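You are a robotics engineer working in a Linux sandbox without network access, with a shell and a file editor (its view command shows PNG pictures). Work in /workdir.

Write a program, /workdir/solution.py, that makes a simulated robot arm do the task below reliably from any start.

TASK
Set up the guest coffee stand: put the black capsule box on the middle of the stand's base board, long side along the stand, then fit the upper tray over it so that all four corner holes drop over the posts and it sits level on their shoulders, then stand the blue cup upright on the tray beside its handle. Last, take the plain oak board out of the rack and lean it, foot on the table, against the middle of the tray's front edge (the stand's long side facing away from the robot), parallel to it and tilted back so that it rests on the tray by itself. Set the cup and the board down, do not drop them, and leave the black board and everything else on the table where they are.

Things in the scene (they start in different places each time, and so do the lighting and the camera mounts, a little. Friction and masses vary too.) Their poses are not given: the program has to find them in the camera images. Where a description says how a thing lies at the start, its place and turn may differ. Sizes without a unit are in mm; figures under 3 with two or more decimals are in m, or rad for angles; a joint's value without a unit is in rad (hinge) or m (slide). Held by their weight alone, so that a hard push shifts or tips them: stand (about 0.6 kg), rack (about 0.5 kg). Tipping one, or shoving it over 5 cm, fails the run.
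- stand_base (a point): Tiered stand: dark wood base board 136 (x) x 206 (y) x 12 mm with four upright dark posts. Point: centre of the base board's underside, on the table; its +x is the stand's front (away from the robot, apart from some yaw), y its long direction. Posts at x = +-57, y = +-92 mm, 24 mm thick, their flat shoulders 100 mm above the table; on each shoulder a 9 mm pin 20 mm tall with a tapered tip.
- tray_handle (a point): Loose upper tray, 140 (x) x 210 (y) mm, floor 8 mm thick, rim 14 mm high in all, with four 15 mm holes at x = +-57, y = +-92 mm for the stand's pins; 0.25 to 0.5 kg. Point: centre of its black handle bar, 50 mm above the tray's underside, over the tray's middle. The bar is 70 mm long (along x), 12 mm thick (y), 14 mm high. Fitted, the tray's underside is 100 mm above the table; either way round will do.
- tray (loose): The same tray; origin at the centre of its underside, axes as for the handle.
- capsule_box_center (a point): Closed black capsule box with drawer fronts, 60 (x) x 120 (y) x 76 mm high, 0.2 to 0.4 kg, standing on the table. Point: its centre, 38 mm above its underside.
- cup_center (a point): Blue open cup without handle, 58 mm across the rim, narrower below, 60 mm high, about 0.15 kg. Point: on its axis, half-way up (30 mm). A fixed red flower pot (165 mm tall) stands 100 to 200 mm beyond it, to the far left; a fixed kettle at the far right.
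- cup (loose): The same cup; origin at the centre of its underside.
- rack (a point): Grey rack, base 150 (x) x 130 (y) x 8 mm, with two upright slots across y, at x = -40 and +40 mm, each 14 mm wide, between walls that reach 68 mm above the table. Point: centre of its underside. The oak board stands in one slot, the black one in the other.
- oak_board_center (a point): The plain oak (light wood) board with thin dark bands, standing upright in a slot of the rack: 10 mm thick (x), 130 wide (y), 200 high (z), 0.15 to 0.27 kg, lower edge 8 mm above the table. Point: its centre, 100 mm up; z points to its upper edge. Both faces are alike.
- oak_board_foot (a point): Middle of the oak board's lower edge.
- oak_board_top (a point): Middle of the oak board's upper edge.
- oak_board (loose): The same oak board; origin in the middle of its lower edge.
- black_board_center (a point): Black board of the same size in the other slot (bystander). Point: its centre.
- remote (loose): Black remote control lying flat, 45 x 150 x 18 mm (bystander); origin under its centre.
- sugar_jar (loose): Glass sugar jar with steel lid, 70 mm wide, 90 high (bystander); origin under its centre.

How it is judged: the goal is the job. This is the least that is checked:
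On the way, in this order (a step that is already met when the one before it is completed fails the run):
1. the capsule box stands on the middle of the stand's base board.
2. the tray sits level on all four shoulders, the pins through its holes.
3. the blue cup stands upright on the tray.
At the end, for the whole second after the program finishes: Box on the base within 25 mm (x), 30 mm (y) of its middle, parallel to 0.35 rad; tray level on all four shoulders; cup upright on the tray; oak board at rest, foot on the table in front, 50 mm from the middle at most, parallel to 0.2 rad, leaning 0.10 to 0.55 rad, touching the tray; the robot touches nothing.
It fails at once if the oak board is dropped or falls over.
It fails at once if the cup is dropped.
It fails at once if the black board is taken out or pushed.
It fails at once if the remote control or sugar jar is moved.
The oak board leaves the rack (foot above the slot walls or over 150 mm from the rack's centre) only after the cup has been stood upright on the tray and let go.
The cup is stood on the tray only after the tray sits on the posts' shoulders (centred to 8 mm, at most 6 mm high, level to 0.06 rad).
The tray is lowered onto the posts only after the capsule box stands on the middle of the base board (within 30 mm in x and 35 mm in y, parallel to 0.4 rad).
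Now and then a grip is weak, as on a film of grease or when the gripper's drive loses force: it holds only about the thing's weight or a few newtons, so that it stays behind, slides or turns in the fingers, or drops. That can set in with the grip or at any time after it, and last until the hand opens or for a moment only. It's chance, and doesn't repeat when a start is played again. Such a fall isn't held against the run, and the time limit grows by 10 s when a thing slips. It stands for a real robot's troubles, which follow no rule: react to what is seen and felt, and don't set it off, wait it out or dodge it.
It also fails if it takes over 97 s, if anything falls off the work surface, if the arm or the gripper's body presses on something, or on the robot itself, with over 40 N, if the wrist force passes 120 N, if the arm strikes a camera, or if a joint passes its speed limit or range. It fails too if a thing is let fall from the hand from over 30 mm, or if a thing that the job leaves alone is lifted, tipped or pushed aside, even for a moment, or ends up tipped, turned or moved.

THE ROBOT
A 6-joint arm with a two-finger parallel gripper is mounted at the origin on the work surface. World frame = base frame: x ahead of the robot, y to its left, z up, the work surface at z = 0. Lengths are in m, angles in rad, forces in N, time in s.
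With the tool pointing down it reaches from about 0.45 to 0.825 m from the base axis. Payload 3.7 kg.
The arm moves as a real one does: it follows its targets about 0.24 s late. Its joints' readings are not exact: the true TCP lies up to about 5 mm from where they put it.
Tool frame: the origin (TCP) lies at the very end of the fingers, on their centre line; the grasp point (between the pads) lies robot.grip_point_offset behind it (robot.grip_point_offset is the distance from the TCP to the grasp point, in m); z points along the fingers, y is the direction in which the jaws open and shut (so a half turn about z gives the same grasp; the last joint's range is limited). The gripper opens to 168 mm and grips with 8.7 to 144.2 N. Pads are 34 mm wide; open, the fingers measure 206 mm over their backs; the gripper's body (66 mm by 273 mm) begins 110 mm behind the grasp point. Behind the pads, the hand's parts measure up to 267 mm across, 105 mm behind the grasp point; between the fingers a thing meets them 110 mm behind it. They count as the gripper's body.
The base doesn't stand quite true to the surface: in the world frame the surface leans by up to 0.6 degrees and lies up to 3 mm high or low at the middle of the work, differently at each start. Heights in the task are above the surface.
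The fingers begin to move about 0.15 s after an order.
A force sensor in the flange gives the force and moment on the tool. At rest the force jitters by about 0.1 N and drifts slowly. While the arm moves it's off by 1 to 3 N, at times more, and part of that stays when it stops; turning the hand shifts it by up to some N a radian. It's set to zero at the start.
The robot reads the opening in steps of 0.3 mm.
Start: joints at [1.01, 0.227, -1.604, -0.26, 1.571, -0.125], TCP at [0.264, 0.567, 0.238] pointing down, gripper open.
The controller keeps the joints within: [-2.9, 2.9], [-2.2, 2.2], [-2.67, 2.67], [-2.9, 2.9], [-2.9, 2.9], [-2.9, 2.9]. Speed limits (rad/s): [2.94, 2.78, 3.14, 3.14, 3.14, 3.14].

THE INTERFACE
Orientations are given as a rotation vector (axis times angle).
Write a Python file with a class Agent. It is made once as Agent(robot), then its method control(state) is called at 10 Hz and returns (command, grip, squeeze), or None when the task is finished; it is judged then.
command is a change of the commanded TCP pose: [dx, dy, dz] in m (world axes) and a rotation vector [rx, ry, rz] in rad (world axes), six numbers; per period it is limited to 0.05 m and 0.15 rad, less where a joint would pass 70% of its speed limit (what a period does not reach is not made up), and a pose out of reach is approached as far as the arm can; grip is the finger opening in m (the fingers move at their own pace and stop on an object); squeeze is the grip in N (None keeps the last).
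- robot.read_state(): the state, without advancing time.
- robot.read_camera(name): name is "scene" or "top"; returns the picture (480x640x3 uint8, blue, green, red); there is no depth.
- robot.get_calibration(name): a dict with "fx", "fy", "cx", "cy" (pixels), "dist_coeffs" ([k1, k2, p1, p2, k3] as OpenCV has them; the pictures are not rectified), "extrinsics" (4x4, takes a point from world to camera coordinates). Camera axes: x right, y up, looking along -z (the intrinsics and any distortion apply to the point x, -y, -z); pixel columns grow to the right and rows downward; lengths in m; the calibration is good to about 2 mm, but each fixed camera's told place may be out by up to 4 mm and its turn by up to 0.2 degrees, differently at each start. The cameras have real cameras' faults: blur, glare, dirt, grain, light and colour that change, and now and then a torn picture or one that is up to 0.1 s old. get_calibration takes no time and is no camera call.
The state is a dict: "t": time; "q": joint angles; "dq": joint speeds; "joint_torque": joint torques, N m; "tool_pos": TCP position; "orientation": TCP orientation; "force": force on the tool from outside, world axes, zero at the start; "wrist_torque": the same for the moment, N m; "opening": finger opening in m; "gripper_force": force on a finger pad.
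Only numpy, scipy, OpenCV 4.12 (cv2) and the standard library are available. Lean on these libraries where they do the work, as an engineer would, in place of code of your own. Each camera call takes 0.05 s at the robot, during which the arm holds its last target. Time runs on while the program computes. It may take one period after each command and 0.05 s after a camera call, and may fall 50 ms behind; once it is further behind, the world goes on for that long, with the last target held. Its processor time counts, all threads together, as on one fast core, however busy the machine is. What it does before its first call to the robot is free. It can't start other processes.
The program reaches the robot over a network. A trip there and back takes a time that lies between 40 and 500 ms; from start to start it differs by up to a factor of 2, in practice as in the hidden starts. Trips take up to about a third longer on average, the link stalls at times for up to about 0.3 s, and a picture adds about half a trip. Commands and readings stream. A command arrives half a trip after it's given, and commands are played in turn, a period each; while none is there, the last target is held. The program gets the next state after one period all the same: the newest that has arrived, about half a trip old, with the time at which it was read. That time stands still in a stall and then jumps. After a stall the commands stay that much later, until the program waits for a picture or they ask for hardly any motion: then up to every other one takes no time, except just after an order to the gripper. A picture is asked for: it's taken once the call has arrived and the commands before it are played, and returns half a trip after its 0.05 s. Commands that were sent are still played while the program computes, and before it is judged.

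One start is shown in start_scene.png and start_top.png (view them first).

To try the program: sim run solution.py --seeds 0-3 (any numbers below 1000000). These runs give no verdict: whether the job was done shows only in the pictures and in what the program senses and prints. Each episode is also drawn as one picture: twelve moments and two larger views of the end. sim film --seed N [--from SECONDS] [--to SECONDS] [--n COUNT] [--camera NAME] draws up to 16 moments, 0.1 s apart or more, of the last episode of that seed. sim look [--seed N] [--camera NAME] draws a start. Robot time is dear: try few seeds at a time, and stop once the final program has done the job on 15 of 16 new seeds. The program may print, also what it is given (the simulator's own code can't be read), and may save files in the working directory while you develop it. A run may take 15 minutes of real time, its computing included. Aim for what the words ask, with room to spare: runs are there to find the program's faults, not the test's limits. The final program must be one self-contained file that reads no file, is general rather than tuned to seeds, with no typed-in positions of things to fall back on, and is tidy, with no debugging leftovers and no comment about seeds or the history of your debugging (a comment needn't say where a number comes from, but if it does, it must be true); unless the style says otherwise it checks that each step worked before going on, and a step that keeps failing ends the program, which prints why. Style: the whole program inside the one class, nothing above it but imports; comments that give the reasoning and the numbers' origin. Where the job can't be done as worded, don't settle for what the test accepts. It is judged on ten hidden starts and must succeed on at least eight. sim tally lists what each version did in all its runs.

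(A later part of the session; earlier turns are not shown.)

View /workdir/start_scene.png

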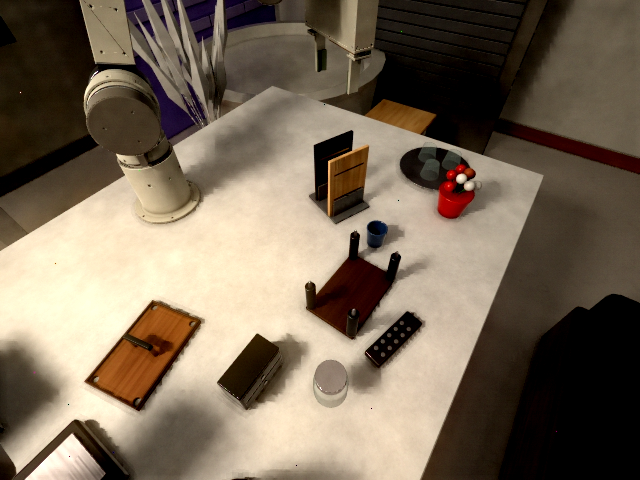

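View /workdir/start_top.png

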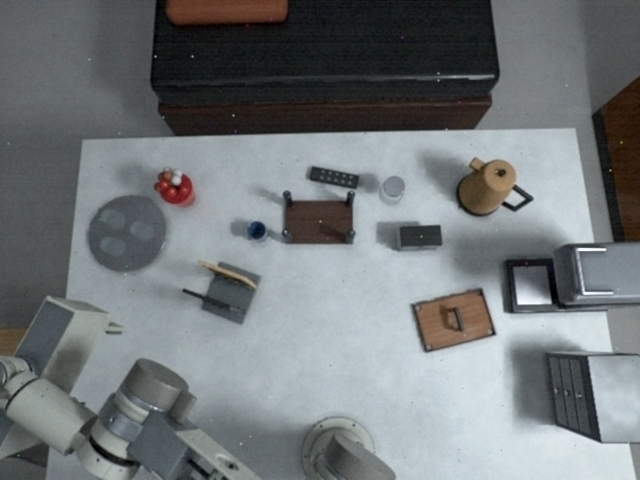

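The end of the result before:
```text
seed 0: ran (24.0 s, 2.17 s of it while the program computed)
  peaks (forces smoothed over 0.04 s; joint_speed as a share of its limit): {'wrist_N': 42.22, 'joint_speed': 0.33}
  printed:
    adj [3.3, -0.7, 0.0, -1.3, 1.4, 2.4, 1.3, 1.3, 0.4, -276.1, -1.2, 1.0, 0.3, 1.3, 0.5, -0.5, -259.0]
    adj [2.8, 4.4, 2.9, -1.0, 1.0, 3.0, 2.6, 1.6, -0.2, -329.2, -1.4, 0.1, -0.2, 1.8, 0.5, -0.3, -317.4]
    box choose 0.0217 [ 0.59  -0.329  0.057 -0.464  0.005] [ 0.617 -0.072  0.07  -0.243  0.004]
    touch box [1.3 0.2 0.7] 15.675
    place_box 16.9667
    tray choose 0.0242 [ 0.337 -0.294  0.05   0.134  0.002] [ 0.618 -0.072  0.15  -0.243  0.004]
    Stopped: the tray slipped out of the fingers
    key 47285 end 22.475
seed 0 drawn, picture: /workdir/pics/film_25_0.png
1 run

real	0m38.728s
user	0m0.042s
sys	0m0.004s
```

```bash
cd /workdir; cat > pl.py <<'E'
import pickle,sys,numpy as np
np.set_printoptions(suppress=True,linewidth=200)
d=pickle.load(open(f'logs/{sys.argv[1]}.pk','rb'))
for st,h,m,g,held in d['log']:
    if float(sys.argv[2])<=st['t']<=float(sys.argv[3]):
        print('%.2f'%st['t'],(h*1000).round(1),((m-h)*1000).round(1),'F',st['force'].round(1),'M',st['wrist_torque'].round(2),'op %.1f gf %.1f'%(st['opening']*1000,st['gripper_force']),g,held)
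E
python3 pl.py 47285 0 24
```

View /workdir/pics/film_25_0.png

```text
0.00 [ 263.6  566.2  253.4 1135.     1.2] [ 0.  0. -4.  0.  0.] F [0. 0. 0.] M [-0. -0.  0.] op 168.1 gf 0.0 0.148 None
3.38 [ 263.6  566.2  257.4 1135.     1.2] [-0.   0.  -7.9 -0.  -0. ] F [ 0.1 -0.1 -0.1] M [ 0. -0. -0.] op 168.1 gf 0.0 0.148 None
3.48 [ 265.2  565.6  257.4 1132.3    1.2] [-1.6  0.7 -7.9  2.7 -0. ] F [ 0.3  0.2 -0. ] M [ 0.02 -0.02 -0.01] op 168.1 gf 0.0 0.148 None
3.58 [ 270.1  563.6  257.4 1124.1    1.3] [-6.6  2.5 -6.9 10.9  0.7] F [-0.3  0.1 -1.1] M [ 0.01  0.01 -0.  ] op 162.6 gf 0.0 0.148 None
3.67 [ 278.1  560.1  257.4 1110.5    1.3] [-14.4   6.2  -3.9  24.5  -0.3] F [-0.6  0.4 -0.6] M [ 0.01  0.01 -0.  ] op 150.8 gf 0.0 0.148 None
3.78 [ 289.2  555.2  257.4 1091.7    1.3] [-25.   11.5  -0.9  42.9  -2.1] F [-0.7 -0.1  0. ] M [0.02 0.06 0.  ] op 148.4 gf 0.0 0.148 None
3.87 [ 303.2  548.5  257.4 1067.7    1.4] [-37.5  17.5   0.1  64.3  -2.2] F [-1.1  0.4 -0.4] M [0.04 0.1  0.  ] op 148.0 gf 0.0 0.148 None
3.98 [ 319.8  540.   257.4 1038.6    1.4] [-49.3  23.8   0.6  84.9  -2.2] F [-1.1  0.5 -0.5] M [0.04 0.09 0.  ] op 148.0 gf 0.0 0.148 None
4.08 [ 339.   529.5  257.4 1004.8    1.5] [-60.8  31.1   1.2 105.6  -2.8] F [-0.9  0.3  0.3] M [0.04 0.1  0.01] op 148.0 gf 0.0 0.148 None
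4.17 [360.3 516.7 257.4 966.4   1.6] [-71.6  39.2   1.1 126.2  -2.5] F [-1.   0.1 -0.2] M [0.05 0.09 0.  ] op 148.0 gf 0.0 0.148 None
4.27 [383.5 501.5 257.4 923.7   1.7] [-82.7  48.6   0.7 148.2  -1.9] F [-0.7  0.1 -0.3] M [ 0.05  0.08 -0.  ] op 148.0 gf 0.0 0.148 None
4.38 [408.1 483.7 257.4 876.9   1.8] [-90.1  57.8   0.5 165.1  -1.6] F [-1.1  1.6  0. ] M [ 0.07  0.07 -0.01] op 148.0 gf 0.0 0.148 None
4.47 [433.7 463.1 257.4 826.5   1.9] [-97.2  68.4   0.5 183.1  -1.6] F [-0.1  1.6 -1. ] M [ 0.07  0.05 -0.01] op 148.0 gf 0.0 0.148 None
4.58 [459.8 439.6 257.4 772.7   2. ] [-102.8   79.7    0.6  199.9   -1.7] F [-0.1  1.  -0.9] M [ 0.07  0.04 -0.  ] op 148.0 gf 0.0 0.148 None
4.67 [486.1 413.2 257.4 715.9   2.1] [-106.6   91.6    0.6  215.4   -1.8] F [ 0.2  0.  -0.2] M [ 0.08  0.02 -0.  ] op 148.0 gf 0.0 0.148 None
4.77 [511.9 383.9 257.4 656.6   2.2] [-110.4  105.2    0.6  233.4   -1.8] F [-0.7 -0.5  0.2] M [ 0.07  0.01 -0.  ] op 148.0 gf 0.0 0.148 None
4.88 [536.8 351.9 257.4 595.    2.4] [-108.1  116.     0.5  241.9   -1.8] F [ 1.   0.1 -0.4] M [ 0.09 -0.02 -0.01] op 148.0 gf 0.0 0.148 None
4.97 [560.3 317.2 257.4 531.7   2.5] [-105.8  128.     0.5  252.6   -1.8] F [ 1.4 -0.3 -0.6] M [ 0.06 -0.04 -0.  ] op 148.0 gf 0.0 0.148 None
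5.08 [582.  280.2 257.4 467.    2.6] [-101.5  139.5    0.5  261.6   -1.8] F [ 1.5 -0.8 -1.3] M [ 0.05 -0.06 -0.01] op 148.0 gf 0.0 0.148 None
5.17 [601.4 241.2 257.4 401.4   2.8] [-95.2 150.1   0.5 268.8  -1.8] F [ 1.4 -1.7 -1.1] M [ 0.05 -0.08 -0.01] op 148.0 gf 0.0 0.148 None
5.28 [618.4 200.5 257.4 335.3   2.9] [-87.2 159.6   0.5 274.1  -1.9] F [ 2.3 -1.1 -0.8] M [ 0.04 -0.12 -0.01] op 148.0 gf 0.0 0.148 None
5.37 [632.6 158.6 257.4 269.3   3. ] [-79.6 170.5   0.5 282.9  -1.9] F [ 2.4 -0.3  0.2] M [ 0.04 -0.13 -0.01] op 148.0 gf 0.0 0.148 None
5.47 [643.9 116.  257.4 203.7   3.2] [-66.9 173.9   0.5 279.1  -1.8] F [ 3.  -1.  -0.1] M [ 0.   -0.17 -0.02] op 148.0 gf 0.0 0.148 None
5.58 [652.3  73.3 257.4 139.    3.3] [-55.3 178.4   0.5 278.8  -1.8] F [ 3.1 -0.9  0.5] M [-0.01 -0.19 -0.03] op 148.0 gf 0.0 0.148 None
5.67 [657.7  30.8 257.4  75.7   3.5] [-43.2 180.8   0.5 276.5  -1.8] F [ 4.2 -1.5  0.5] M [-0.05 -0.19 -0.02] op 148.0 gf 0.0 0.148 None
5.78 [660.3 -10.9 257.4  14.1   3.6] [-30.9 181.    0.5 272.3  -1.8] F [ 4.3 -3.  -0.1] M [-0.06 -0.21 -0.04] op 148.0 gf 0.0 0.148 None
5.88 [660.3 -51.3 257.4 -45.2   3.7] [-18.  175.6   0.5 260.8  -1.8] F [ 4.4 -3.7  1.2] M [-0.1  -0.22 -0.04] op 148.0 gf 0.0 0.148 None
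5.97 [ 657.9  -89.9  257.4 -102.     3.8] [ -8.1 178.8   0.5 263.6  -1.8] F [ 5.7 -2.6  1.3] M [-0.1  -0.23 -0.03] op 148.0 gf 0.0 0.148 None
6.08 [ 653.7 -126.5  257.4 -155.8    3.9] [  3.  169.3   0.4 248.6  -1.7] F [ 4.3 -2.2  0. ] M [-0.14 -0.23 -0.04] op 148.0 gf 0.0 0.148 None
6.17 [ 647.8 -160.5  257.4 -206.2    4. ] [ 12.1 165.1   0.4 242.2  -1.7] F [ 4.3 -4.2  0.7] M [-0.17 -0.26 -0.04] op 148.0 gf 0.0 0.148 None
6.28 [ 640.8 -191.9  257.4 -253.     4.1] [ 20.  152.3   0.4 224.1  -1.7] F [ 3.7 -4.   0.1] M [-0.17 -0.24 -0.05] op 148.0 gf 0.0 0.148 None
6.38 [ 633.  -220.2  257.4 -295.7    4.2] [ 26.  141.7   0.4 209.5  -1.6] F [ 5.3 -4.6 -0.6] M [-0.21 -0.24 -0.05] op 148.0 gf 0.0 0.148 None
6.47 [ 625.  -245.5  257.4 -334.1    4.3] [ 30.7 132.9   0.4 197.8  -1.6] F [ 3.6 -5.4 -0.2] M [-0.23 -0.21 -0.05] op 148.0 gf 0.0 0.148 None
6.58 [ 617.1 -267.5  257.4 -367.9    4.4] [ 32.8 117.3   0.4 176.   -1.5] F [ 3.9 -5.4 -0.1] M [-0.25 -0.21 -0.06] op 148.0 gf 0.0 0.148 None
6.67 [ 609.7 -286.2  257.4 -397.     4.4] [ 33.6 104.    0.4 157.4  -1.5] F [ 4.5 -5.7  0.2] M [-0.28 -0.18 -0.05] op 148.0 gf 0.0 0.148 None
6.78 [ 603.1 -301.5  257.4 -421.     4.5] [ 32.6  90.1   0.4 137.7  -1.4] F [ 4.1 -6.  -0.2] M [-0.28 -0.17 -0.06] op 148.0 gf 0.0 0.148 None
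6.88 [ 597.7 -313.4  257.4 -439.8    4.5] [ 30.1  76.    0.4 117.1  -1.4] F [ 4.8 -6.3  0.8] M [-0.3  -0.17 -0.07] op 148.0 gf 0.0 0.148 None
6.97 [ 593.6 -321.9  257.4 -453.4    4.6] [26.2 61.6  0.4 95.6 -1.3] F [ 4.2 -5.9  0.4] M [-0.3  -0.15 -0.06] op 148.0 gf 0.0 0.148 None
7.08 [ 591.1 -327.   257.4 -461.6    4.6] [21.1 47.2  0.4 73.5 -1.2] F [ 4.2 -6.5  0.5] M [-0.33 -0.14 -0.07] op 148.0 gf 0.0 0.148 None
7.17 [ 590.3 -328.7  257.4 -464.3    4.6] [15.3 33.   0.4 51.5 -1.2] F [ 3.6 -6.  -0.1] M [-0.33 -0.14 -0.07] op 148.0 gf 0.0 0.148 None
7.28 [ 590.3 -328.7  250.5 -464.3    4.6] [ 9.9 20.8  7.4 32.4 -1.2] F [ 4.2 -7.  -0.7] M [-0.33 -0.14 -0.08] op 148.0 gf 0.0 0.148 None
7.38 [ 590.3 -328.7  231.  -464.3    4.6] [ 5.8 11.9 26.9 18.3 -1.2] F [ 4.5 -6.6 -0.1] M [-0.33 -0.13 -0.07] op 148.0 gf 0.0 0.148 None
7.47 [ 590.3 -328.7  203.  -464.3    4.6] [ 3.   6.2 54.9  9.2 -1.2] F [ 4.5 -6.6  0.3] M [-0.34 -0.17 -0.08] op 148.0 gf 0.0 0.148 None
7.58 [ 590.3 -328.7  171.8 -464.3    4.6] [ 2.2  2.8 85.   4.5 -3.4] F [ 4.3 -6.   1.3] M [-0.28 -0.14 -0.07] op 148.0 gf 0.0 0.148 None
7.67 [ 590.3 -328.7  143.7 -464.3    4.6] [  2.3   1.3 106.6   2.7  -6.1] F [ 3.8 -6.   1.8] M [-0.26 -0.16 -0.07] op 148.0 gf 0.0 0.148 None
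7.78 [ 590.3 -328.7  124.3 -464.3    4.6] [  2.3   0.5 108.3   1.9  -6.3] F [ 3.8 -5.7  1.9] M [-0.24 -0.14 -0.07] op 148.0 gf 0.0 0.148 None
7.87 [ 590.3 -328.7  117.4 -464.3    4.6] [ 2.5  0.2 93.4  1.7 -5.6] F [ 4.4 -6.1  1.7] M [-0.25 -0.16 -0.07] op 148.0 gf 0.0 0.148 None
7.97 [ 590.3 -328.7  114.4 -464.3    4.6] [ 2.2  0.3 66.4  1.5 -3. ] F [ 3.7 -6.7 -0.3] M [-0.27 -0.18 -0.08] op 148.0 gf 0.0 0.148 None
8.07 [ 590.3 -328.7  106.1 -464.3    4.6] [ 1.4  0.8 48.1  1.4  0.6] F [ 4.5 -5.3 -1.8] M [-0.26 -0.19 -0.07] op 148.0 gf 0.0 0.148 None
8.18 [ 590.3 -328.7   94.1 -464.3    4.6] [ 0.3  1.5 39.9  1.4  4.2] F [ 3.5 -5.8 -2. ] M [-0.26 -0.16 -0.07] op 148.0 gf 0.0 0.148 None
8.28 [ 590.3 -328.7   80.7 -464.3    4.6] [-0.   1.7 41.9  1.4  4.2] F [ 4.1 -6.  -1.2] M [-0.23 -0.16 -0.07] op 148.0 gf 0.0 0.148 None
8.37 [ 590.3 -328.7   68.7 -464.3    4.6] [ 0.8  1.  48.5  1.1 -0.3] F [ 4. -7.  0.] M [-0.26 -0.18 -0.07] op 148.0 gf 0.0 0.148 None
8.47 [ 590.3 -328.7   60.4 -464.3    4.6] [ 1.5  0.1 49.1  0.7 -4.6] F [ 4.1 -6.7  1.5] M [-0.27 -0.18 -0.07] op 148.0 gf 0.0 0.148 None
8.57 [ 590.3 -328.7   57.4 -464.3    4.6] [ 1.2 -0.  40.7  0.3 -4.1] F [ 4.2 -6.9 -0.2] M [-0.27 -0.16 -0.07] op 148.0 gf 0.0 0.148 None
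8.68 [ 590.3 -328.7   57.4 -464.3    4.6] [ 0.6  0.3 27.4  0.1 -1.5] F [ 4.5 -6.9 -0.7] M [-0.26 -0.18 -0.07] op 148.0 gf 0.0 0.148 None
8.78 [ 590.3 -328.7   57.4 -464.3    4.6] [ 0.1  0.6 15.5  0.1  0.4] F [ 5.4 -6.5 -0.7] M [-0.26 -0.18 -0.07] op 148.0 gf 0.0 0.148 None
8.88 [ 590.3 -328.7   57.4 -464.3    4.6] [-0.2  0.8  7.1  0.   1.5] F [ 3.9 -6.3 -1.8] M [-0.24 -0.16 -0.07] op 148.0 gf 0.0 0.148 None
8.97 [ 590.3 -328.7   57.4 -464.3    4.6] [-0.1  0.7  3.1  0.   0.8] F [ 4.  -7.3 -0.4] M [-0.27 -0.17 -0.08] op 148.0 gf 0.0 0.148 None
9.07 [ 590.3 -328.7   57.4 -464.3    4.6] [ 0.3  0.3  2.3 -0.  -1.4] F [ 3.6 -6.9  0. ] M [-0.28 -0.15 -0.07] op 148.0 gf 0.0 0.148 None
9.18 [ 590.3 -328.7   57.4 -464.3    4.6] [ 0.6  0.1  2.2  0.  -2.7] F [ 3.8 -6.6  0.4] M [-0.26 -0.16 -0.06] op 148.0 gf 0.0 0.148 None
9.28 [ 590.3 -328.7   57.4 -464.3    4.6] [ 0.6  0.1  1.8 -0.  -2.7] F [ 3.8 -6.3  0.7] M [-0.25 -0.15 -0.07] op 148.0 gf 0.0 0.148 None
9.38 [ 590.3 -328.7   57.4 -464.3    4.6] [ 0.4  0.2  1.2  0.  -2.1] F [ 4.3 -6.2  0.2] M [-0.25 -0.17 -0.07] op 148.0 gf 0.0 0.148 None
9.45 [ 590.3 -328.7   57.4 -464.3    4.6] [ 0.4  0.3  1.   0.  -1.8] F [ 4.  -6.4 -0.1] M [-0.25 -0.16 -0.07] op 148.0 gf 0.0 0.0 None
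9.57 [ 590.3 -328.7   57.4 -464.3    4.6] [ 0.3  0.3  0.7 -0.  -1.5] F [ 4.1 -6.5 -0.1] M [-0.25 -0.16 -0.06] op 148.0 gf 0.0 0.0 None
9.68 [ 590.3 -328.7   57.4 -464.3    4.6] [ 0.3  0.4  0.7  0.  -1.4] F [ 3.9 -6.9  0. ] M [-0.26 -0.16 -0.07] op 148.0 gf 0.0 0.0 None
9.78 [ 590.3 -328.7   57.4 -464.3    4.6] [ 0.3  0.4  0.6  0.  -1.4] F [ 4.  -6.9  0.1] M [-0.27 -0.17 -0.07] op 144.7 gf 0.0 0.0 None
9.88 [ 590.3 -328.7   57.4 -464.3    4.6] [ 0.2  0.4  0.6  0.  -1.3] F [ 4.1 -6.7 -0.1] M [-0.27 -0.17 -0.07] op 131.0 gf 0.0 0.0 None
9.97 [ 590.3 -328.7   57.4 -464.3    4.6] [ 0.2  0.4  0.6 -0.  -1.3] F [ 4.1 -7.   0.3] M [-0.12 -0.22 -0.05] op 119.8 gf 40.0 0.0 None
10.07 [ 590.3 -328.7   57.4 -464.3    4.6] [ 0.2  0.4  0.6 -0.  -1.3] F [ 3.9 -6.7  0.7] M [-0.04 -0.25 -0.07] op 119.8 gf 40.0 0.0 None
10.18 [ 590.3 -328.7   62.  -464.3    4.6] [ 0.2  0.4 -4.1 -0.  -1.3] F [ 4.3 -6.8  0.5] M [-0.05 -0.24 -0.06] op 119.8 gf 40.0 0.0 box
10.28 [ 590.3 -328.7   75.3 -464.3    4.6] [  0.2   0.4 -17.4  -0.   -1.3] F [ 4.2 -6.8  0.6] M [-0.05 -0.25 -0.07] op 119.8 gf 40.0 0.0 box
10.38 [ 590.3 -328.7   95.7 -464.3    4.6] [  0.2   0.4 -37.7  -0.   -1.3] F [ 4.3 -6.7  0.6] M [-0.05 -0.25 -0.07] op 119.8 gf 40.0 0.0 box
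10.47 [ 590.3 -328.7  120.6 -464.3    4.6] [ -0.3   0.8 -62.6  -0.    0.7] F [ 5.2 -7.  -2.2] M [-0.39 -0.33 -0.05] op 119.8 gf 39.9 0.0 box
10.57 [ 590.3 -328.7  147.2 -464.3    4.6] [ -1.9   1.9 -85.9  -0.    6.3] F [ 3.5 -6.3 -5.2] M [-0.22 -0.12 -0.07] op 119.8 gf 39.9 0.0 box
10.68 [ 590.3 -328.7  172.2 -464.3    4.6] [ -1.2   1.4 -96.9  -0.    5. ] F [ 4.9 -6.4 -3.6] M [-0.27 -0.2  -0.07] op 119.8 gf 39.9 0.0 box
10.78 [ 590.3 -328.7  192.5 -464.3    4.6] [ -0.4   0.8 -99.6  -0.    2.8] F [ 3.3 -7.  -3.4] M [-0.26 -0.18 -0.07] op 119.8 gf 39.9 0.0 box
10.88 [ 590.3 -328.7  205.8 -464.3    4.6] [  0.2   0.4 -89.9  -0.    1.1] F [ 3.6 -6.7 -3.9] M [-0.25 -0.15 -0.07] op 119.8 gf 39.9 0.0 box
10.97 [ 590.3 -328.7  210.4 -464.3    4.6] [  0.8  -0.1 -69.5  -0.   -1.1] F [ 4.3 -7.  -2.7] M [-0.26 -0.16 -0.07] op 119.8 gf 39.9 0.0 box
11.07 [ 591.7 -324.3  210.4 -460.5    4.6] [ -0.1  -4.8 -45.2  -3.8  -3.3] F [ 3.8 -6.3 -3.2] M [-0.26 -0.15 -0.06] op 119.8 gf 39.9 0.0 box
11.18 [ 595.5 -311.4  210.4 -449.5    4.5] [ -3.8 -17.8 -24.8 -14.9  -5.2] F [ 3.2 -6.2 -1.5] M [-0.25 -0.15 -0.07] op 119.8 gf 39.9 0.0 box
11.28 [ 601.1 -290.8  210.4 -431.9    4.5] [ -9.4 -38.4 -10.6 -32.5  -6.3] F [ 3.3 -6.5 -1.1] M [-0.26 -0.14 -0.07] op 119.8 gf 39.9 0.0 box
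11.38 [ 607.3 -263.9  210.4 -408.9    4.4] [-16.  -64.3  -3.7 -54.6  -5. ] F [ 3.6 -8.1 -1.4] M [-0.41 -0.11 -0.07] op 119.8 gf 39.9 0.0 box
11.47 [ 613.  -232.5  210.4 -382.2    4.3] [-20.9 -90.3  -2.1 -77.9  -1.5] F [ 3.4 -8.4 -3.9] M [-0.49 -0.04 -0.07] op 119.8 gf 39.9 0.0 box
11.57 [ 617.3 -199.   210.4 -353.5    4.2] [ -21.6 -111.9   -1.2  -96.5   -0.5] F [ 4.1 -8.8 -2. ] M [-0.55 -0.15 -0.08] op 119.8 gf 39.9 0.0 box
11.68 [ 619.9 -165.6  210.4 -324.8    4.2] [ -19.5 -125.7   -1.1 -108.4    1.8] F [ 3.6 -9.1 -2.4] M [-0.46 -0.12 -0.07] op 119.8 gf 39.9 0.0 box
11.78 [ 620.7 -134.7  210.4 -298.1    4.1] [ -13.8 -129.4   -0.5 -111.3    1.3] F [ 5.1 -8.4 -2.4] M [-0.4  -0.2  -0.07] op 119.8 gf 39.9 0.0 box
11.88 [ 620.1 -108.4  210.4 -275.2    4. ] [  -8.1 -128.9   -0.2 -111.     1.1] F [ 4.1 -8.  -2.5] M [-0.34 -0.23 -0.07] op 119.8 gf 39.9 0.0 box
11.97 [ 618.9  -88.4  210.4 -257.6    3.9] [  -2.5 -117.2   -0.  -101.1    1. ] F [ 4.8 -7.2 -2.9] M [-0.26 -0.22 -0.07] op 119.8 gf 39.9 0.0 box
12.07 [ 617.9  -75.9  210.4 -246.5    3.9] [  1.5 -97.5   0.1 -84.1   0.7] F [ 4.9 -4.9 -2.7] M [-0.16 -0.23 -0.07] op 119.8 gf 39.9 0.0 box
12.17 [ 617.4  -71.7  210.4 -242.7    3.9] [  3.2 -73.8   0.3 -63.4   0.5] F [ 4.3 -5.1 -4. ] M [-0.1  -0.21 -0.07] op 119.8 gf 39.9 0.0 box
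12.28 [ 617.4  -71.7  208.8 -242.7    3.9] [  3.1 -42.9   2.1 -36.1   0.1] F [ 4.7 -4.2 -3. ] M [-0.03 -0.21 -0.06] op 119.8 gf 39.9 0.0 box
12.38 [ 617.4  -71.7  204.1 -242.7    3.9] [  2.3 -24.    6.9 -19.2  -0.2] F [ 3.9 -3.4 -3.2] M [ 0.06 -0.17 -0.06] op 119.8 gf 39.9 0.0 box
12.47 [ 617.4  -71.7  196.5 -242.7    3.9] [  1.5 -10.7  14.7  -7.7  -0.9] F [ 4.1 -3.3 -1.8] M [ 0.04 -0.18 -0.06] op 119.8 gf 39.9 0.0 box
12.57 [ 617.4  -71.7  186.3 -242.7    3.9] [ 0.9 -4.5 24.4 -3.2 -1.5] F [ 4.3 -3.8 -2. ] M [-0.06 -0.16 -0.06] op 119.8 gf 39.9 0.0 box
12.68 [ 617.4  -71.7  174.2 -242.7    3.9] [ 0.7 -2.5 34.8 -2.4 -2.4] F [ 4.  -5.2 -2.3] M [-0.17 -0.15 -0.05] op 119.8 gf 39.9 0.0 box
12.78 [ 617.4  -71.7  160.7 -242.7    3.9] [ 0.7 -1.8 44.4 -2.4 -3.5] F [ 4.5 -4.7 -1.8] M [-0.18 -0.18 -0.06] op 119.8 gf 39.9 0.0 box
12.88 [ 617.4  -71.7  146.4 -242.7    3.9] [ 0.6 -1.2 51.4 -1.9 -2.9] F [ 3.9 -5.2 -1.5] M [-0.21 -0.16 -0.06] op 119.8 gf 39.9 0.0 box
12.97 [ 617.4  -71.7  132.2 -242.7    3.9] [ 0.4 -0.6 55.7 -1.3 -1.8] F [ 5.  -5.5 -1.6] M [-0.2  -0.18 -0.07] op 119.8 gf 39.9 0.0 box
13.07 [ 617.4  -71.7  118.7 -242.7    3.9] [ 0.4 -0.3 57.6 -0.9 -1.1] F [ 4.9 -4.7 -1.9] M [-0.17 -0.18 -0.06] op 119.8 gf 39.9 0.0 box
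13.18 [ 617.4  -71.7  106.5 -242.7    3.9] [ 0.4 -0.3 57.  -0.8 -0.9] F [ 4.2 -4.9 -1.7] M [-0.19 -0.17 -0.05] op 119.8 gf 39.9 0.0 box
13.28 [ 617.4  -71.7   96.4 -242.7    3.9] [ 0.3 -0.2 53.5 -0.9 -0.5] F [ 4.  -5.2 -3. ] M [-0.22 -0.18 -0.06] op 119.8 gf 39.9 0.0 box
13.38 [ 617.4  -71.7   88.8 -242.7    3.9] [ 0.2 -0.2 47.2 -0.9 -0. ] F [ 4.4 -4.3 -3. ] M [-0.18 -0.17 -0.05] op 119.8 gf 39.9 0.0 box
13.47 [ 617.4  -71.7   84.  -242.7    3.9] [ 0.  -0.2 38.4 -0.9  0.6] F [ 3.8 -4.9 -2.3] M [-0.19 -0.18 -0.06] op 119.8 gf 39.9 0.0 box
13.57 [ 617.4  -71.7   82.4 -242.7    3.9] [-0.2 -0.1 27.7 -0.9  1.2] F [ 4.5 -5.7 -3.1] M [-0.21 -0.18 -0.07] op 119.8 gf 39.9 0.0 box
13.67 [ 617.4  -71.7   82.4 -242.7    3.9] [-0.4 -0.1 18.  -0.9  1.7] F [ 4.5 -4.6 -2.9] M [-0.19 -0.18 -0.06] op 119.8 gf 39.9 0.0 box
13.77 [ 617.4  -71.7   82.4 -242.7    3.9] [-0.4  0.1 10.  -0.7  1.6] F [ 4.1 -5.1 -2.9] M [-0.21 -0.17 -0.06] op 119.8 gf 39.9 0.0 box
13.88 [ 617.4  -71.7   82.4 -242.7    3.9] [-0.2  0.2  4.7 -0.4  0.7] F [ 3.7 -4.4 -2.7] M [-0.17 -0.17 -0.05] op 119.8 gf 39.9 0.0 box
13.97 [ 617.4  -71.7   82.4 -242.7    3.9] [ 0.1  0.3  2.5 -0.2 -0.5] F [ 3.1 -4.9 -2. ] M [-0.18 -0.15 -0.05] op 119.8 gf 39.9 0.0 box
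14.07 [ 617.4  -71.7   82.4 -242.7    3.9] [ 0.4  0.3  1.9 -0.1 -1.8] F [ 4.1 -4.8 -2.4] M [-0.19 -0.16 -0.05] op 119.8 gf 39.9 0.0 box
14.18 [ 617.4  -71.7   82.4 -242.7    3.9] [ 0.6  0.2  1.7 -0.  -2.4] F [ 3.8 -4.7 -2.2] M [-0.19 -0.16 -0.05] op 119.8 gf 39.9 0.0 box
14.28 [ 617.4  -71.7   82.4 -242.7    3.9] [ 0.5  0.3  1.3 -0.  -2.3] F [ 3.9 -5.  -2.2] M [-0.19 -0.15 -0.05] op 119.8 gf 39.9 0.0 box
14.38 [ 617.4  -71.7   80.9 -242.7    3.9] [ 0.4  0.3  2.5 -0.  -1.9] F [ 3.9 -5.2 -2.5] M [-0.19 -0.15 -0.06] op 119.8 gf 39.9 0.0 box
14.47 [ 617.4  -71.7   79.4 -242.7    3.9] [ 0.3  0.3  3.8 -0.  -1.6] F [ 4.1 -5.3 -2.3] M [-0.2  -0.16 -0.06] op 119.8 gf 39.9 0.0 box
14.57 [ 617.4  -71.7   77.9 -242.7    3.9] [ 0.3  0.3  5.2 -0.  -1.5] F [ 4.  -5.3 -2.1] M [-0.21 -0.16 -0.06] op 119.8 gf 39.9 0.0 box
14.68 [ 617.4  -71.7   76.4 -242.7    3.9] [ 0.4  0.3  6.4 -0.  -1.9] F [ 4.3 -5.1 -2.4] M [-0.19 -0.17 -0.06] op 119.8 gf 39.9 0.0 box
14.78 [ 617.4  -71.7   74.9 -242.7    3.9] [ 0.3  0.3  6.8 -0.  -1.7] F [ 4.5 -5.1 -2.2] M [-0.19 -0.17 -0.06] op 119.8 gf 39.9 0.0 box
14.87 [ 617.4  -71.7   73.4 -242.7    3.9] [ 0.2  0.4  6.9 -0.  -1.3] F [ 4.  -5.2 -2.6] M [-0.2  -0.17 -0.06] op 119.8 gf 39.9 0.0 box
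14.97 [ 617.4  -71.7   71.9 -242.7    3.9] [ 0.2  0.4  6.8 -0.  -1. ] F [ 4.1 -5.2 -2.2] M [-0.2  -0.17 -0.06] op 119.8 gf 39.9 0.0 box
15.07 [ 617.4  -71.7   70.4 -242.7    3.9] [ 0.2  0.4  6.8 -0.  -1. ] F [ 4.  -5.3 -1.9] M [-0.2  -0.16 -0.06] op 119.8 gf 39.9 0.0 box
15.17 [ 617.4  -71.7   68.9 -242.7    3.9] [ 0.2  0.4  7.  -0.  -1.1] F [ 3.4 -5.2 -2.1] M [-0.21 -0.15 -0.05] op 119.8 gf 39.9 0.0 box
15.28 [ 617.4  -71.7   67.4 -242.7    3.9] [ 0.2  0.4  6.9 -0.  -1.2] F [ 4.3 -5.4 -2.3] M [-0.21 -0.17 -0.07] op 119.8 gf 39.9 0.0 box
15.38 [ 617.4  -71.7   65.9 -242.7    3.9] [ 0.2  0.4  6.9 -0.  -1.2] F [ 4.3 -5.6 -2.6] M [-0.22 -0.16 -0.05] op 119.8 gf 39.9 0.0 box
15.47 [ 617.4  -71.7   64.4 -242.7    3.9] [ 0.2  0.4  6.9 -0.  -1.2] F [ 3.8 -5.4 -2.6] M [-0.2  -0.15 -0.05] op 119.8 gf 39.9 0.0 box
15.57 [ 617.4  -71.7   71.2 -242.7    3.9] [ 1.3  0.2  0.   0.1 -4.3] F [-5.5 -6.1 19.5] M [0.77 2.53 0.32] op 119.8 gf 40.0 0.0 box
15.68 [ 617.4  -71.7   71.2 -242.7    3.9] [ 2.4  0.1 -0.1  0.  -7.5] F [-5.  -5.7 26.5] M [1.01 2.72 0.22] op 119.8 gf 40.0 0.0 box
15.78 [ 617.4  -71.7   71.2 -242.7    3.9] [  3.4  -0.1  -0.2  -0.1 -10.3] F [-12.4  -1.7  39.4] M [ 1.35  4.41 -0.11] op 119.8 gf 40.0 0.0 box
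15.88 [ 617.4  -71.7   71.2 -242.7    3.9] [ 3.2 -0.  -0.2 -0.3 -9.8] F [10.6 -6.3  9.4] M [-0.3  -1.59 -0.09] op 119.8 gf 40.0 0.148 None
15.97 [ 617.4  -71.7   71.2 -242.7    3.9] [ 2.   0.3 -0.2 -0.3 -6.4] F [ 7.4 -5.2  4.1] M [-0.27 -1.28 -0.09] op 119.8 gf 40.0 0.148 None
16.07 [ 617.4  -71.7   71.2 -242.7    3.9] [ 1.1  0.5 -0.1 -0.3 -3.6] F [ 6.5 -5.6  1.5] M [-0.3  -0.94 -0.08] op 119.8 gf 40.0 0.148 None
16.18 [ 617.4  -71.7   71.2 -242.7    3.9] [ 0.3  0.7 -0.2 -0.3 -1.2] F [ 4.3 -5.  -0.1] M [-0.2  -0.17 -0.06] op 123.4 gf 0.0 0.148 None
16.28 [ 617.4  -71.7   71.2 -242.7    3.9] [ 0.   0.7 -0.2 -0.3 -0.5] F [ 4.1 -5.  -0.3] M [-0.2  -0.17 -0.06] op 138.0 gf 0.0 0.148 None
16.38 [ 617.4  -71.7   75.9 -242.7    3.9] [ 0.   0.6 -4.7 -0.3 -0.5] F [ 3.9 -5.4 -0.2] M [-0.2  -0.16 -0.05] op 146.5 gf 0.0 0.148 None
16.40 [ 617.4  -71.7   88.7 -242.7    3.9] [  0.    0.6 -17.5  -0.3  -0.6] F [ 3.9 -5.3 -0.2] M [-0.21 -0.16 -0.06] op 147.1 gf 0.0 0.148 None
16.57 [ 617.4  -71.7  106.2 -242.7    3.9] [  0.    0.5 -34.7  -0.3  -0.8] F [ 4.4 -5.  -0.3] M [-0.2  -0.17 -0.06] op 148.0 gf 0.0 0.148 None
16.68 [ 617.4  -71.7  123.7 -242.7    3.9] [ -0.2   0.6 -52.2  -0.3   0. ] F [ 4.5 -5.  -0.5] M [-0.2  -0.19 -0.06] op 148.0 gf 0.0 0.148 None
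16.77 [ 617.4  -71.7  136.5 -242.7    3.9] [ -1.1   0.7 -63.5  -0.3   2.6] F [ 4.  -5.2 -2.2] M [-0.21 -0.16 -0.06] op 148.0 gf 0.0 0.148 None
16.88 [ 617.4  -71.7  141.2 -242.7    3.9] [ -1.1   0.7 -60.4  -0.3   3.5] F [ 4.7 -5.5 -1.8] M [-0.22 -0.18 -0.07] op 148.0 gf 0.0 0.148 None
16.97 [ 617.4  -71.7  145.4 -242.7    3.9] [ -0.3   0.5 -52.3  -0.3   1.5] F [ 3.8 -5.5 -1.1] M [-0.21 -0.17 -0.06] op 148.0 gf 0.0 0.04 None
17.07 [ 617.4  -71.7  155.7 -242.7    3.9] [  0.7   0.3 -45.   -0.3  -1.8] F [ 4.8 -5.3  0.6] M [-0.19 -0.18 -0.06] op 148.0 gf 0.0 0.04 None
17.18 [ 617.4  -71.7  166.  -242.7    3.9] [  1.5   0.1 -40.2  -0.3  -5. ] F [ 4.2 -5.   1. ] M [-0.21 -0.17 -0.06] op 148.0 gf 0.0 0.04 None
17.27 [ 617.4  -71.7  170.3 -242.7    3.9] [  1.6   0.1 -34.   -0.2  -6.4] F [ 5.  -5.4  0.9] M [-0.22 -0.18 -0.07] op 148.0 gf 0.0 0.04 None
17.37 [ 615.1  -75.5  170.3 -238.6    3.9] [  3.1   4.1 -28.9  -4.2  -3.2] F [ 4.4 -5.6 -0.9] M [-0.21 -0.16 -0.06] op 140.8 gf 0.0 0.04 None
17.48 [ 607.9  -86.6  170.3 -226.4    3.8] [  9.3  15.5 -22.3 -16.4   1.3] F [ 4.3 -4.9 -2.3] M [-0.22 -0.14 -0.06] op 124.6 gf 0.0 0.04 None
17.57 [ 595.9 -104.1  170.3 -206.7    3.7] [ 21.7  32.9 -13.1 -36.    0. ] F [ 3.9 -4.6 -1.1] M [-0.2  -0.17 -0.06] op 109.1 gf 0.0 0.04 None
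17.68 [ 579.  -126.5  170.3 -180.4    3.6] [ 39.1  55.1  -4.9 -61.2  -3. ] F [ 4.1 -4.4  0.6] M [-0.15 -0.2  -0.06] op 93.6 gf 0.0 0.04 None
17.77 [ 557.6 -151.9  170.3 -148.5    3.5] [ 59.4  79.1  -1.5 -88.9  -3.1] F [ 4.2 -3.6 -0.2] M [-0.05 -0.2  -0.06] op 79.3 gf 0.0 0.04 None
17.88 [ 532.2 -178.4  170.3 -112.5    3.4] [  80.2   98.5   -0.4 -115.7   -1.7] F [ 6.1 -3.  -0.4] M [-0.03 -0.32 -0.06] op 62.6 gf 0.0 0.04 None
17.98 [ 503.7 -204.1  170.3  -73.9    3.2] [  99.2  111.6   -1.1 -140.6    2.1] F [ 4.4 -3.   0. ] M [-0.06 -0.26 -0.06] op 46.8 gf 0.0 0.04 None
18.07 [ 473.4 -227.5  170.3  -34.5    3. ] [ 116.8  117.    -0.8 -159.7    2.3] F [ 5.6 -2.7 -0.1] M [-0.07 -0.31 -0.06] op 40.7 gf 0.0 0.04 None
18.18 [ 442.9 -247.5  170.3    4.     2.9] [ 130.2  114.8   -0.4 -172.2    2.2] F [ 5.1 -4.2 -1.1] M [-0.1  -0.3  -0.06] op 40.1 gf 0.0 0.04 None
18.27 [ 413.9 -263.6  170.3   40.     2.7] [ 137.8  106.1   -0.1 -177.4    2. ] F [ 5.6 -4.4 -0.2] M [-0.16 -0.31 -0.06] op 40.1 gf 0.0 0.04 None
18.38 [ 387.9 -275.7  170.3   71.9    2.6] [ 138.6   92.6    0.3 -175.     1.8] F [ 6.  -3.4  1.1] M [-0.19 -0.26 -0.06] op 40.1 gf 0.0 0.04 None
18.48 [ 366.3 -284.3  170.3   98.2    2.5] [ 132.2   76.5    0.6 -165.     1.5] F [ 5.1 -4.3 -1.1] M [-0.23 -0.23 -0.05] op 40.1 gf 0.0 0.04 None
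18.57 [ 350.2 -289.9  170.3  117.9    2.4] [ 121.5   61.5    0.9 -150.8    1.1] F [ 4.2 -3.8  0.6] M [-0.25 -0.2  -0.05] op 40.1 gf 0.0 0.04 None
18.67 [ 340.2 -293.   170.3  130.1    2.3] [ 102.    45.2    1.1 -126.9    0.6] F [ 3.8 -4.9 -1.4] M [-0.25 -0.11 -0.04] op 40.1 gf 0.0 0.04 None
18.77 [ 336.8 -293.9  170.3  134.2    2.3] [ 75.7  29.2   1.7 -94.9  -1.1] F [ 3.9 -4.5  0.7] M [-0.27 -0.09 -0.04] op 40.1 gf 0.0 0.04 None
18.88 [ 336.8 -293.9  164.6  134.2    2.3] [ 51.2  17.6   7.6 -65.9  -1.5] F [ 3.3 -3.2 -0.7] M [-0.25 -0.05 -0.05] op 40.1 gf 0.0 0.04 None
18.98 [ 336.8 -293.9  149.6  134.2    2.3] [ 31.1   9.4  22.7 -42.1  -1.8] F [ 1.9 -4.1 -0.8] M [-0.22  0.02 -0.03] op 40.1 gf 0.0 0.04 None
19.07 [ 336.8 -293.9  131.   134.2    2.3] [ 16.3   4.1  41.3 -24.8  -2.1] F [ 2.2 -4.1 -0.7] M [-0.2   0.01 -0.04] op 40.1 gf 0.0 0.04 None
19.18 [ 336.8 -293.9  116.   134.2    2.3] [  7.4   1.2  55.9 -14.   -2.3] F [ 2.2 -2.8  0.5] M [-0.16  0.01 -0.03] op 40.1 gf 0.0 0.04 None
19.27 [ 336.8 -293.9  110.3  134.2    2.3] [ 3.7 -0.  58.4 -6.8 -3. ] F [ 3.2 -3.3  1.3] M [-0.16 -0.09 -0.04] op 40.1 gf 0.0 0.04 None
19.38 [ 336.8 -293.9  107.3  134.2    2.3] [ 2.7 -0.5 52.5 -2.1 -3.7] F [ 3.4 -3.2  0.6] M [-0.13 -0.13 -0.03] op 40.1 gf 0.0 0.04 None
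19.48 [ 336.8 -293.9   99.   134.2    2.3] [ 1.9 -0.3 46.5  0.1 -2.5] F [ 3.3 -3.2  0.2] M [-0.12 -0.14 -0.04] op 40.1 gf 0.0 0.04 None
19.57 [ 336.8 -293.9   87.   134.2    2.3] [ 1.   0.4 44.   0.9 -0.2] F [ 4.1 -3.7 -0.8] M [-0.16 -0.16 -0.04] op 40.1 gf 0.0 0.04 None
19.68 [ 336.8 -293.9   73.6  134.2    2.3] [-0.1  1.5 44.2  1.2  2.3] F [ 3.3 -3.  -1.6] M [-0.14 -0.14 -0.04] op 40.1 gf 0.0 0.04 None
19.77 [ 336.8 -293.9   61.6  134.2    2.3] [ 0.   1.3 49.5  1.4  1.6] F [ 3.7 -3.   0.1] M [-0.14 -0.14 -0.04] op 40.1 gf 0.0 0.04 None
19.88 [ 336.8 -293.9   53.3  134.2    2.3] [ 0.7  0.5 52.   1.5 -0.7] F [ 3.  -3.3  0.4] M [-0.14 -0.14 -0.04] op 40.1 gf 0.0 0.04 None
19.98 [ 336.8 -293.9   50.3  134.2    2.3] [ 1.1 -0.  46.2  1.6 -1.8] F [ 4.  -3.8  1. ] M [-0.15 -0.15 -0.04] op 40.1 gf 0.0 0.04 None
20.07 [ 336.8 -293.9   50.3  134.2    2.3] [ 1.   0.1 34.5  1.6 -1.4] F [ 4.4 -2.7 -0.2] M [-0.13 -0.16 -0.04] op 40.1 gf 0.0 0.04 None
20.18 [ 336.8 -293.9   50.3  134.2    2.3] [ 0.6  0.6 22.1  1.6 -0.1] F [ 4.1 -3.5  0.3] M [-0.14 -0.15 -0.04] op 40.1 gf 0.0 0.04 None
20.27 [ 336.8 -293.9   50.3  134.2    2.3] [ 0.   1.3 11.2  1.6  1.5] F [ 4.1 -3.9 -1. ] M [-0.16 -0.16 -0.05] op 40.1 gf 0.0 0.04 None
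20.38 [ 336.8 -293.9   50.3  134.2    2.3] [-0.5  1.9  4.   1.6  2.6] F [ 4.  -3.5 -1.2] M [-0.15 -0.15 -0.04] op 40.1 gf 0.0 0.04 None
20.48 [ 336.8 -293.9   50.3  134.2    2.3] [-0.3  1.4  1.5  1.2  1.6] F [ 4.5 -3.  -0.6] M [-0.14 -0.18 -0.05] op 40.1 gf 0.0 0.04 None
20.57 [ 336.8 -293.9   50.3  134.2    2.3] [ 0.3  0.4  1.7  0.8 -0.6] F [ 4.3 -3.1  0. ] M [-0.14 -0.16 -0.04] op 40.1 gf 0.0 0.04 None
20.68 [ 336.8 -293.9   50.3  134.2    2.3] [ 0.6 -0.1  1.9  0.5 -1.7] F [ 4.3 -3.  -0.3] M [-0.15 -0.17 -0.04] op 40.1 gf 0.0 0.04 None
20.77 [ 336.8 -293.9   50.3  134.2    2.3] [ 0.5 -0.1  1.6  0.4 -1.8] F [ 3.9 -2.9 -0.1] M [-0.12 -0.15 -0.04] op 40.1 gf 0.0 0.04 None
20.88 [ 336.8 -293.9   50.3  134.2    2.3] [ 0.4  0.1  1.1  0.3 -1.6] F [ 3.9 -3.2  0.1] M [-0.13 -0.15 -0.04] op 40.1 gf 0.0 0.04 None
20.98 [ 336.8 -293.9   50.3  134.2    2.3] [ 0.3  0.2  0.8  0.2 -1.4] F [ 3.8 -3.  -0.3] M [-0.12 -0.14 -0.04] op 40.1 gf 0.0 0.0 None
21.07 [ 336.8 -293.9   50.3  134.2    2.3] [ 0.3  0.3  0.7  0.2 -1.3] F [ 3.9 -2.9 -0.2] M [-0.13 -0.14 -0.04] op 40.1 gf 0.0 0.0 None
21.18 [ 336.8 -293.9   50.3  134.2    2.3] [ 0.3  0.3  0.6  0.2 -1.3] F [ 3.5 -3.   0.2] M [-0.14 -0.15 -0.03] op 40.1 gf 0.0 0.0 None
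21.27 [ 336.8 -293.9   50.3  134.2    2.3] [ 0.2  0.3  0.6  0.2 -1.3] F [ 3.8 -2.8  0.2] M [-0.14 -0.14 -0.04] op 40.1 gf 0.0 0.0 None
21.38 [ 336.8 -293.9   50.3  134.2    2.3] [ 0.2  0.4  0.6  0.2 -1.3] F [ 3.7 -3.   0.5] M [-0.14 -0.15 -0.03] op 31.6 gf 0.0 0.0 None
21.48 [ 336.8 -293.9   50.3  134.2    2.3] [ 0.2  0.4  0.6  0.2 -1.2] F [ 3.7 -2.8  0.2] M [-0.14 -0.15 -0.03] op 16.7 gf 0.0 0.0 None
21.57 [ 336.8 -293.9   50.3  134.2    2.3] [ 0.3  0.3  0.6  0.2 -1.4] F [ 3.1 -1.8  1.3] M [ 0.14  0.09 -0.06] op 11.6 gf 80.0 0.0 None
21.68 [ 336.8 -293.9   50.3  134.2    2.3] [ 0.3  0.3  0.6  0.2 -1.4] F [ 3.  -1.8  1. ] M [ 0.14  0.08 -0.06] op 11.6 gf 80.0 0.0 None
21.77 [ 336.8 -293.9   54.1  134.2    2.3] [ 0.3  0.3 -3.2  0.2 -1.4] F [ 3.2 -1.8  1.3] M [ 0.16  0.04 -0.07] op 11.9 gf 16.3 0.0 tray
21.88 [ 336.8 -293.9   64.9  134.2    2.3] [  0.3   0.3 -14.    0.2  -1.4] F [ 3.2 -2.1  0.8] M [ 0.11  0.01 -0.07] op 11.9 gf 14.1 0.0 tray
21.98 [ 336.8 -293.9   81.2  134.2    2.3] [  0.3   0.3 -30.3   0.2  -1.4] F [ 3.4 -1.8  1.5] M [ 0.11  0.02 -0.08] op 11.9 gf 14.1 0.0 tray
22.07 [ 336.8 -293.9  100.3  134.2    2.3] [  0.2   0.4 -49.4   0.   -1.3] F [ 5.4 -4.9  0.3] M [-0.66 -0.55 -0.05] op 11.9 gf 14.1 0.0 tray
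22.15 [ 336.8 -293.9  119.4  134.2    2.3] [ -0.6   1.4 -68.4   0.    0.6] F [ 4.4 -4.2 -2.8] M [-0.56 -0.32 -0.04] op 11.9 gf 14.1 0.0 tray
22.15 [ 336.8 -293.9  135.6  134.2    2.3] [ -0.6   1.4 -84.6   0.    0.6] F [ 4.4 -4.2 -2.8] M [-0.56 -0.32 -0.04] op 11.9 gf 14.1 0.0 tray
22.38 [ 336.8 -293.9  146.5  134.2    2.3] [ -1.1   2.3 -77.8   0.    2.5] F [ 3.5 -0.3 -2.8] M [ 0.3  -0.08 -0.05] op 11.9 gf 14.1 0.0 tray
22.48 [ 336.8 -293.9  146.5  134.2    2.3] [  0.3   0.5 -61.9   0.   -1.1] F [ 3.9 -3.6  0.5] M [-0.19 -0.17 -0.04] op 1.8 gf 0.0 0.0 tray
```

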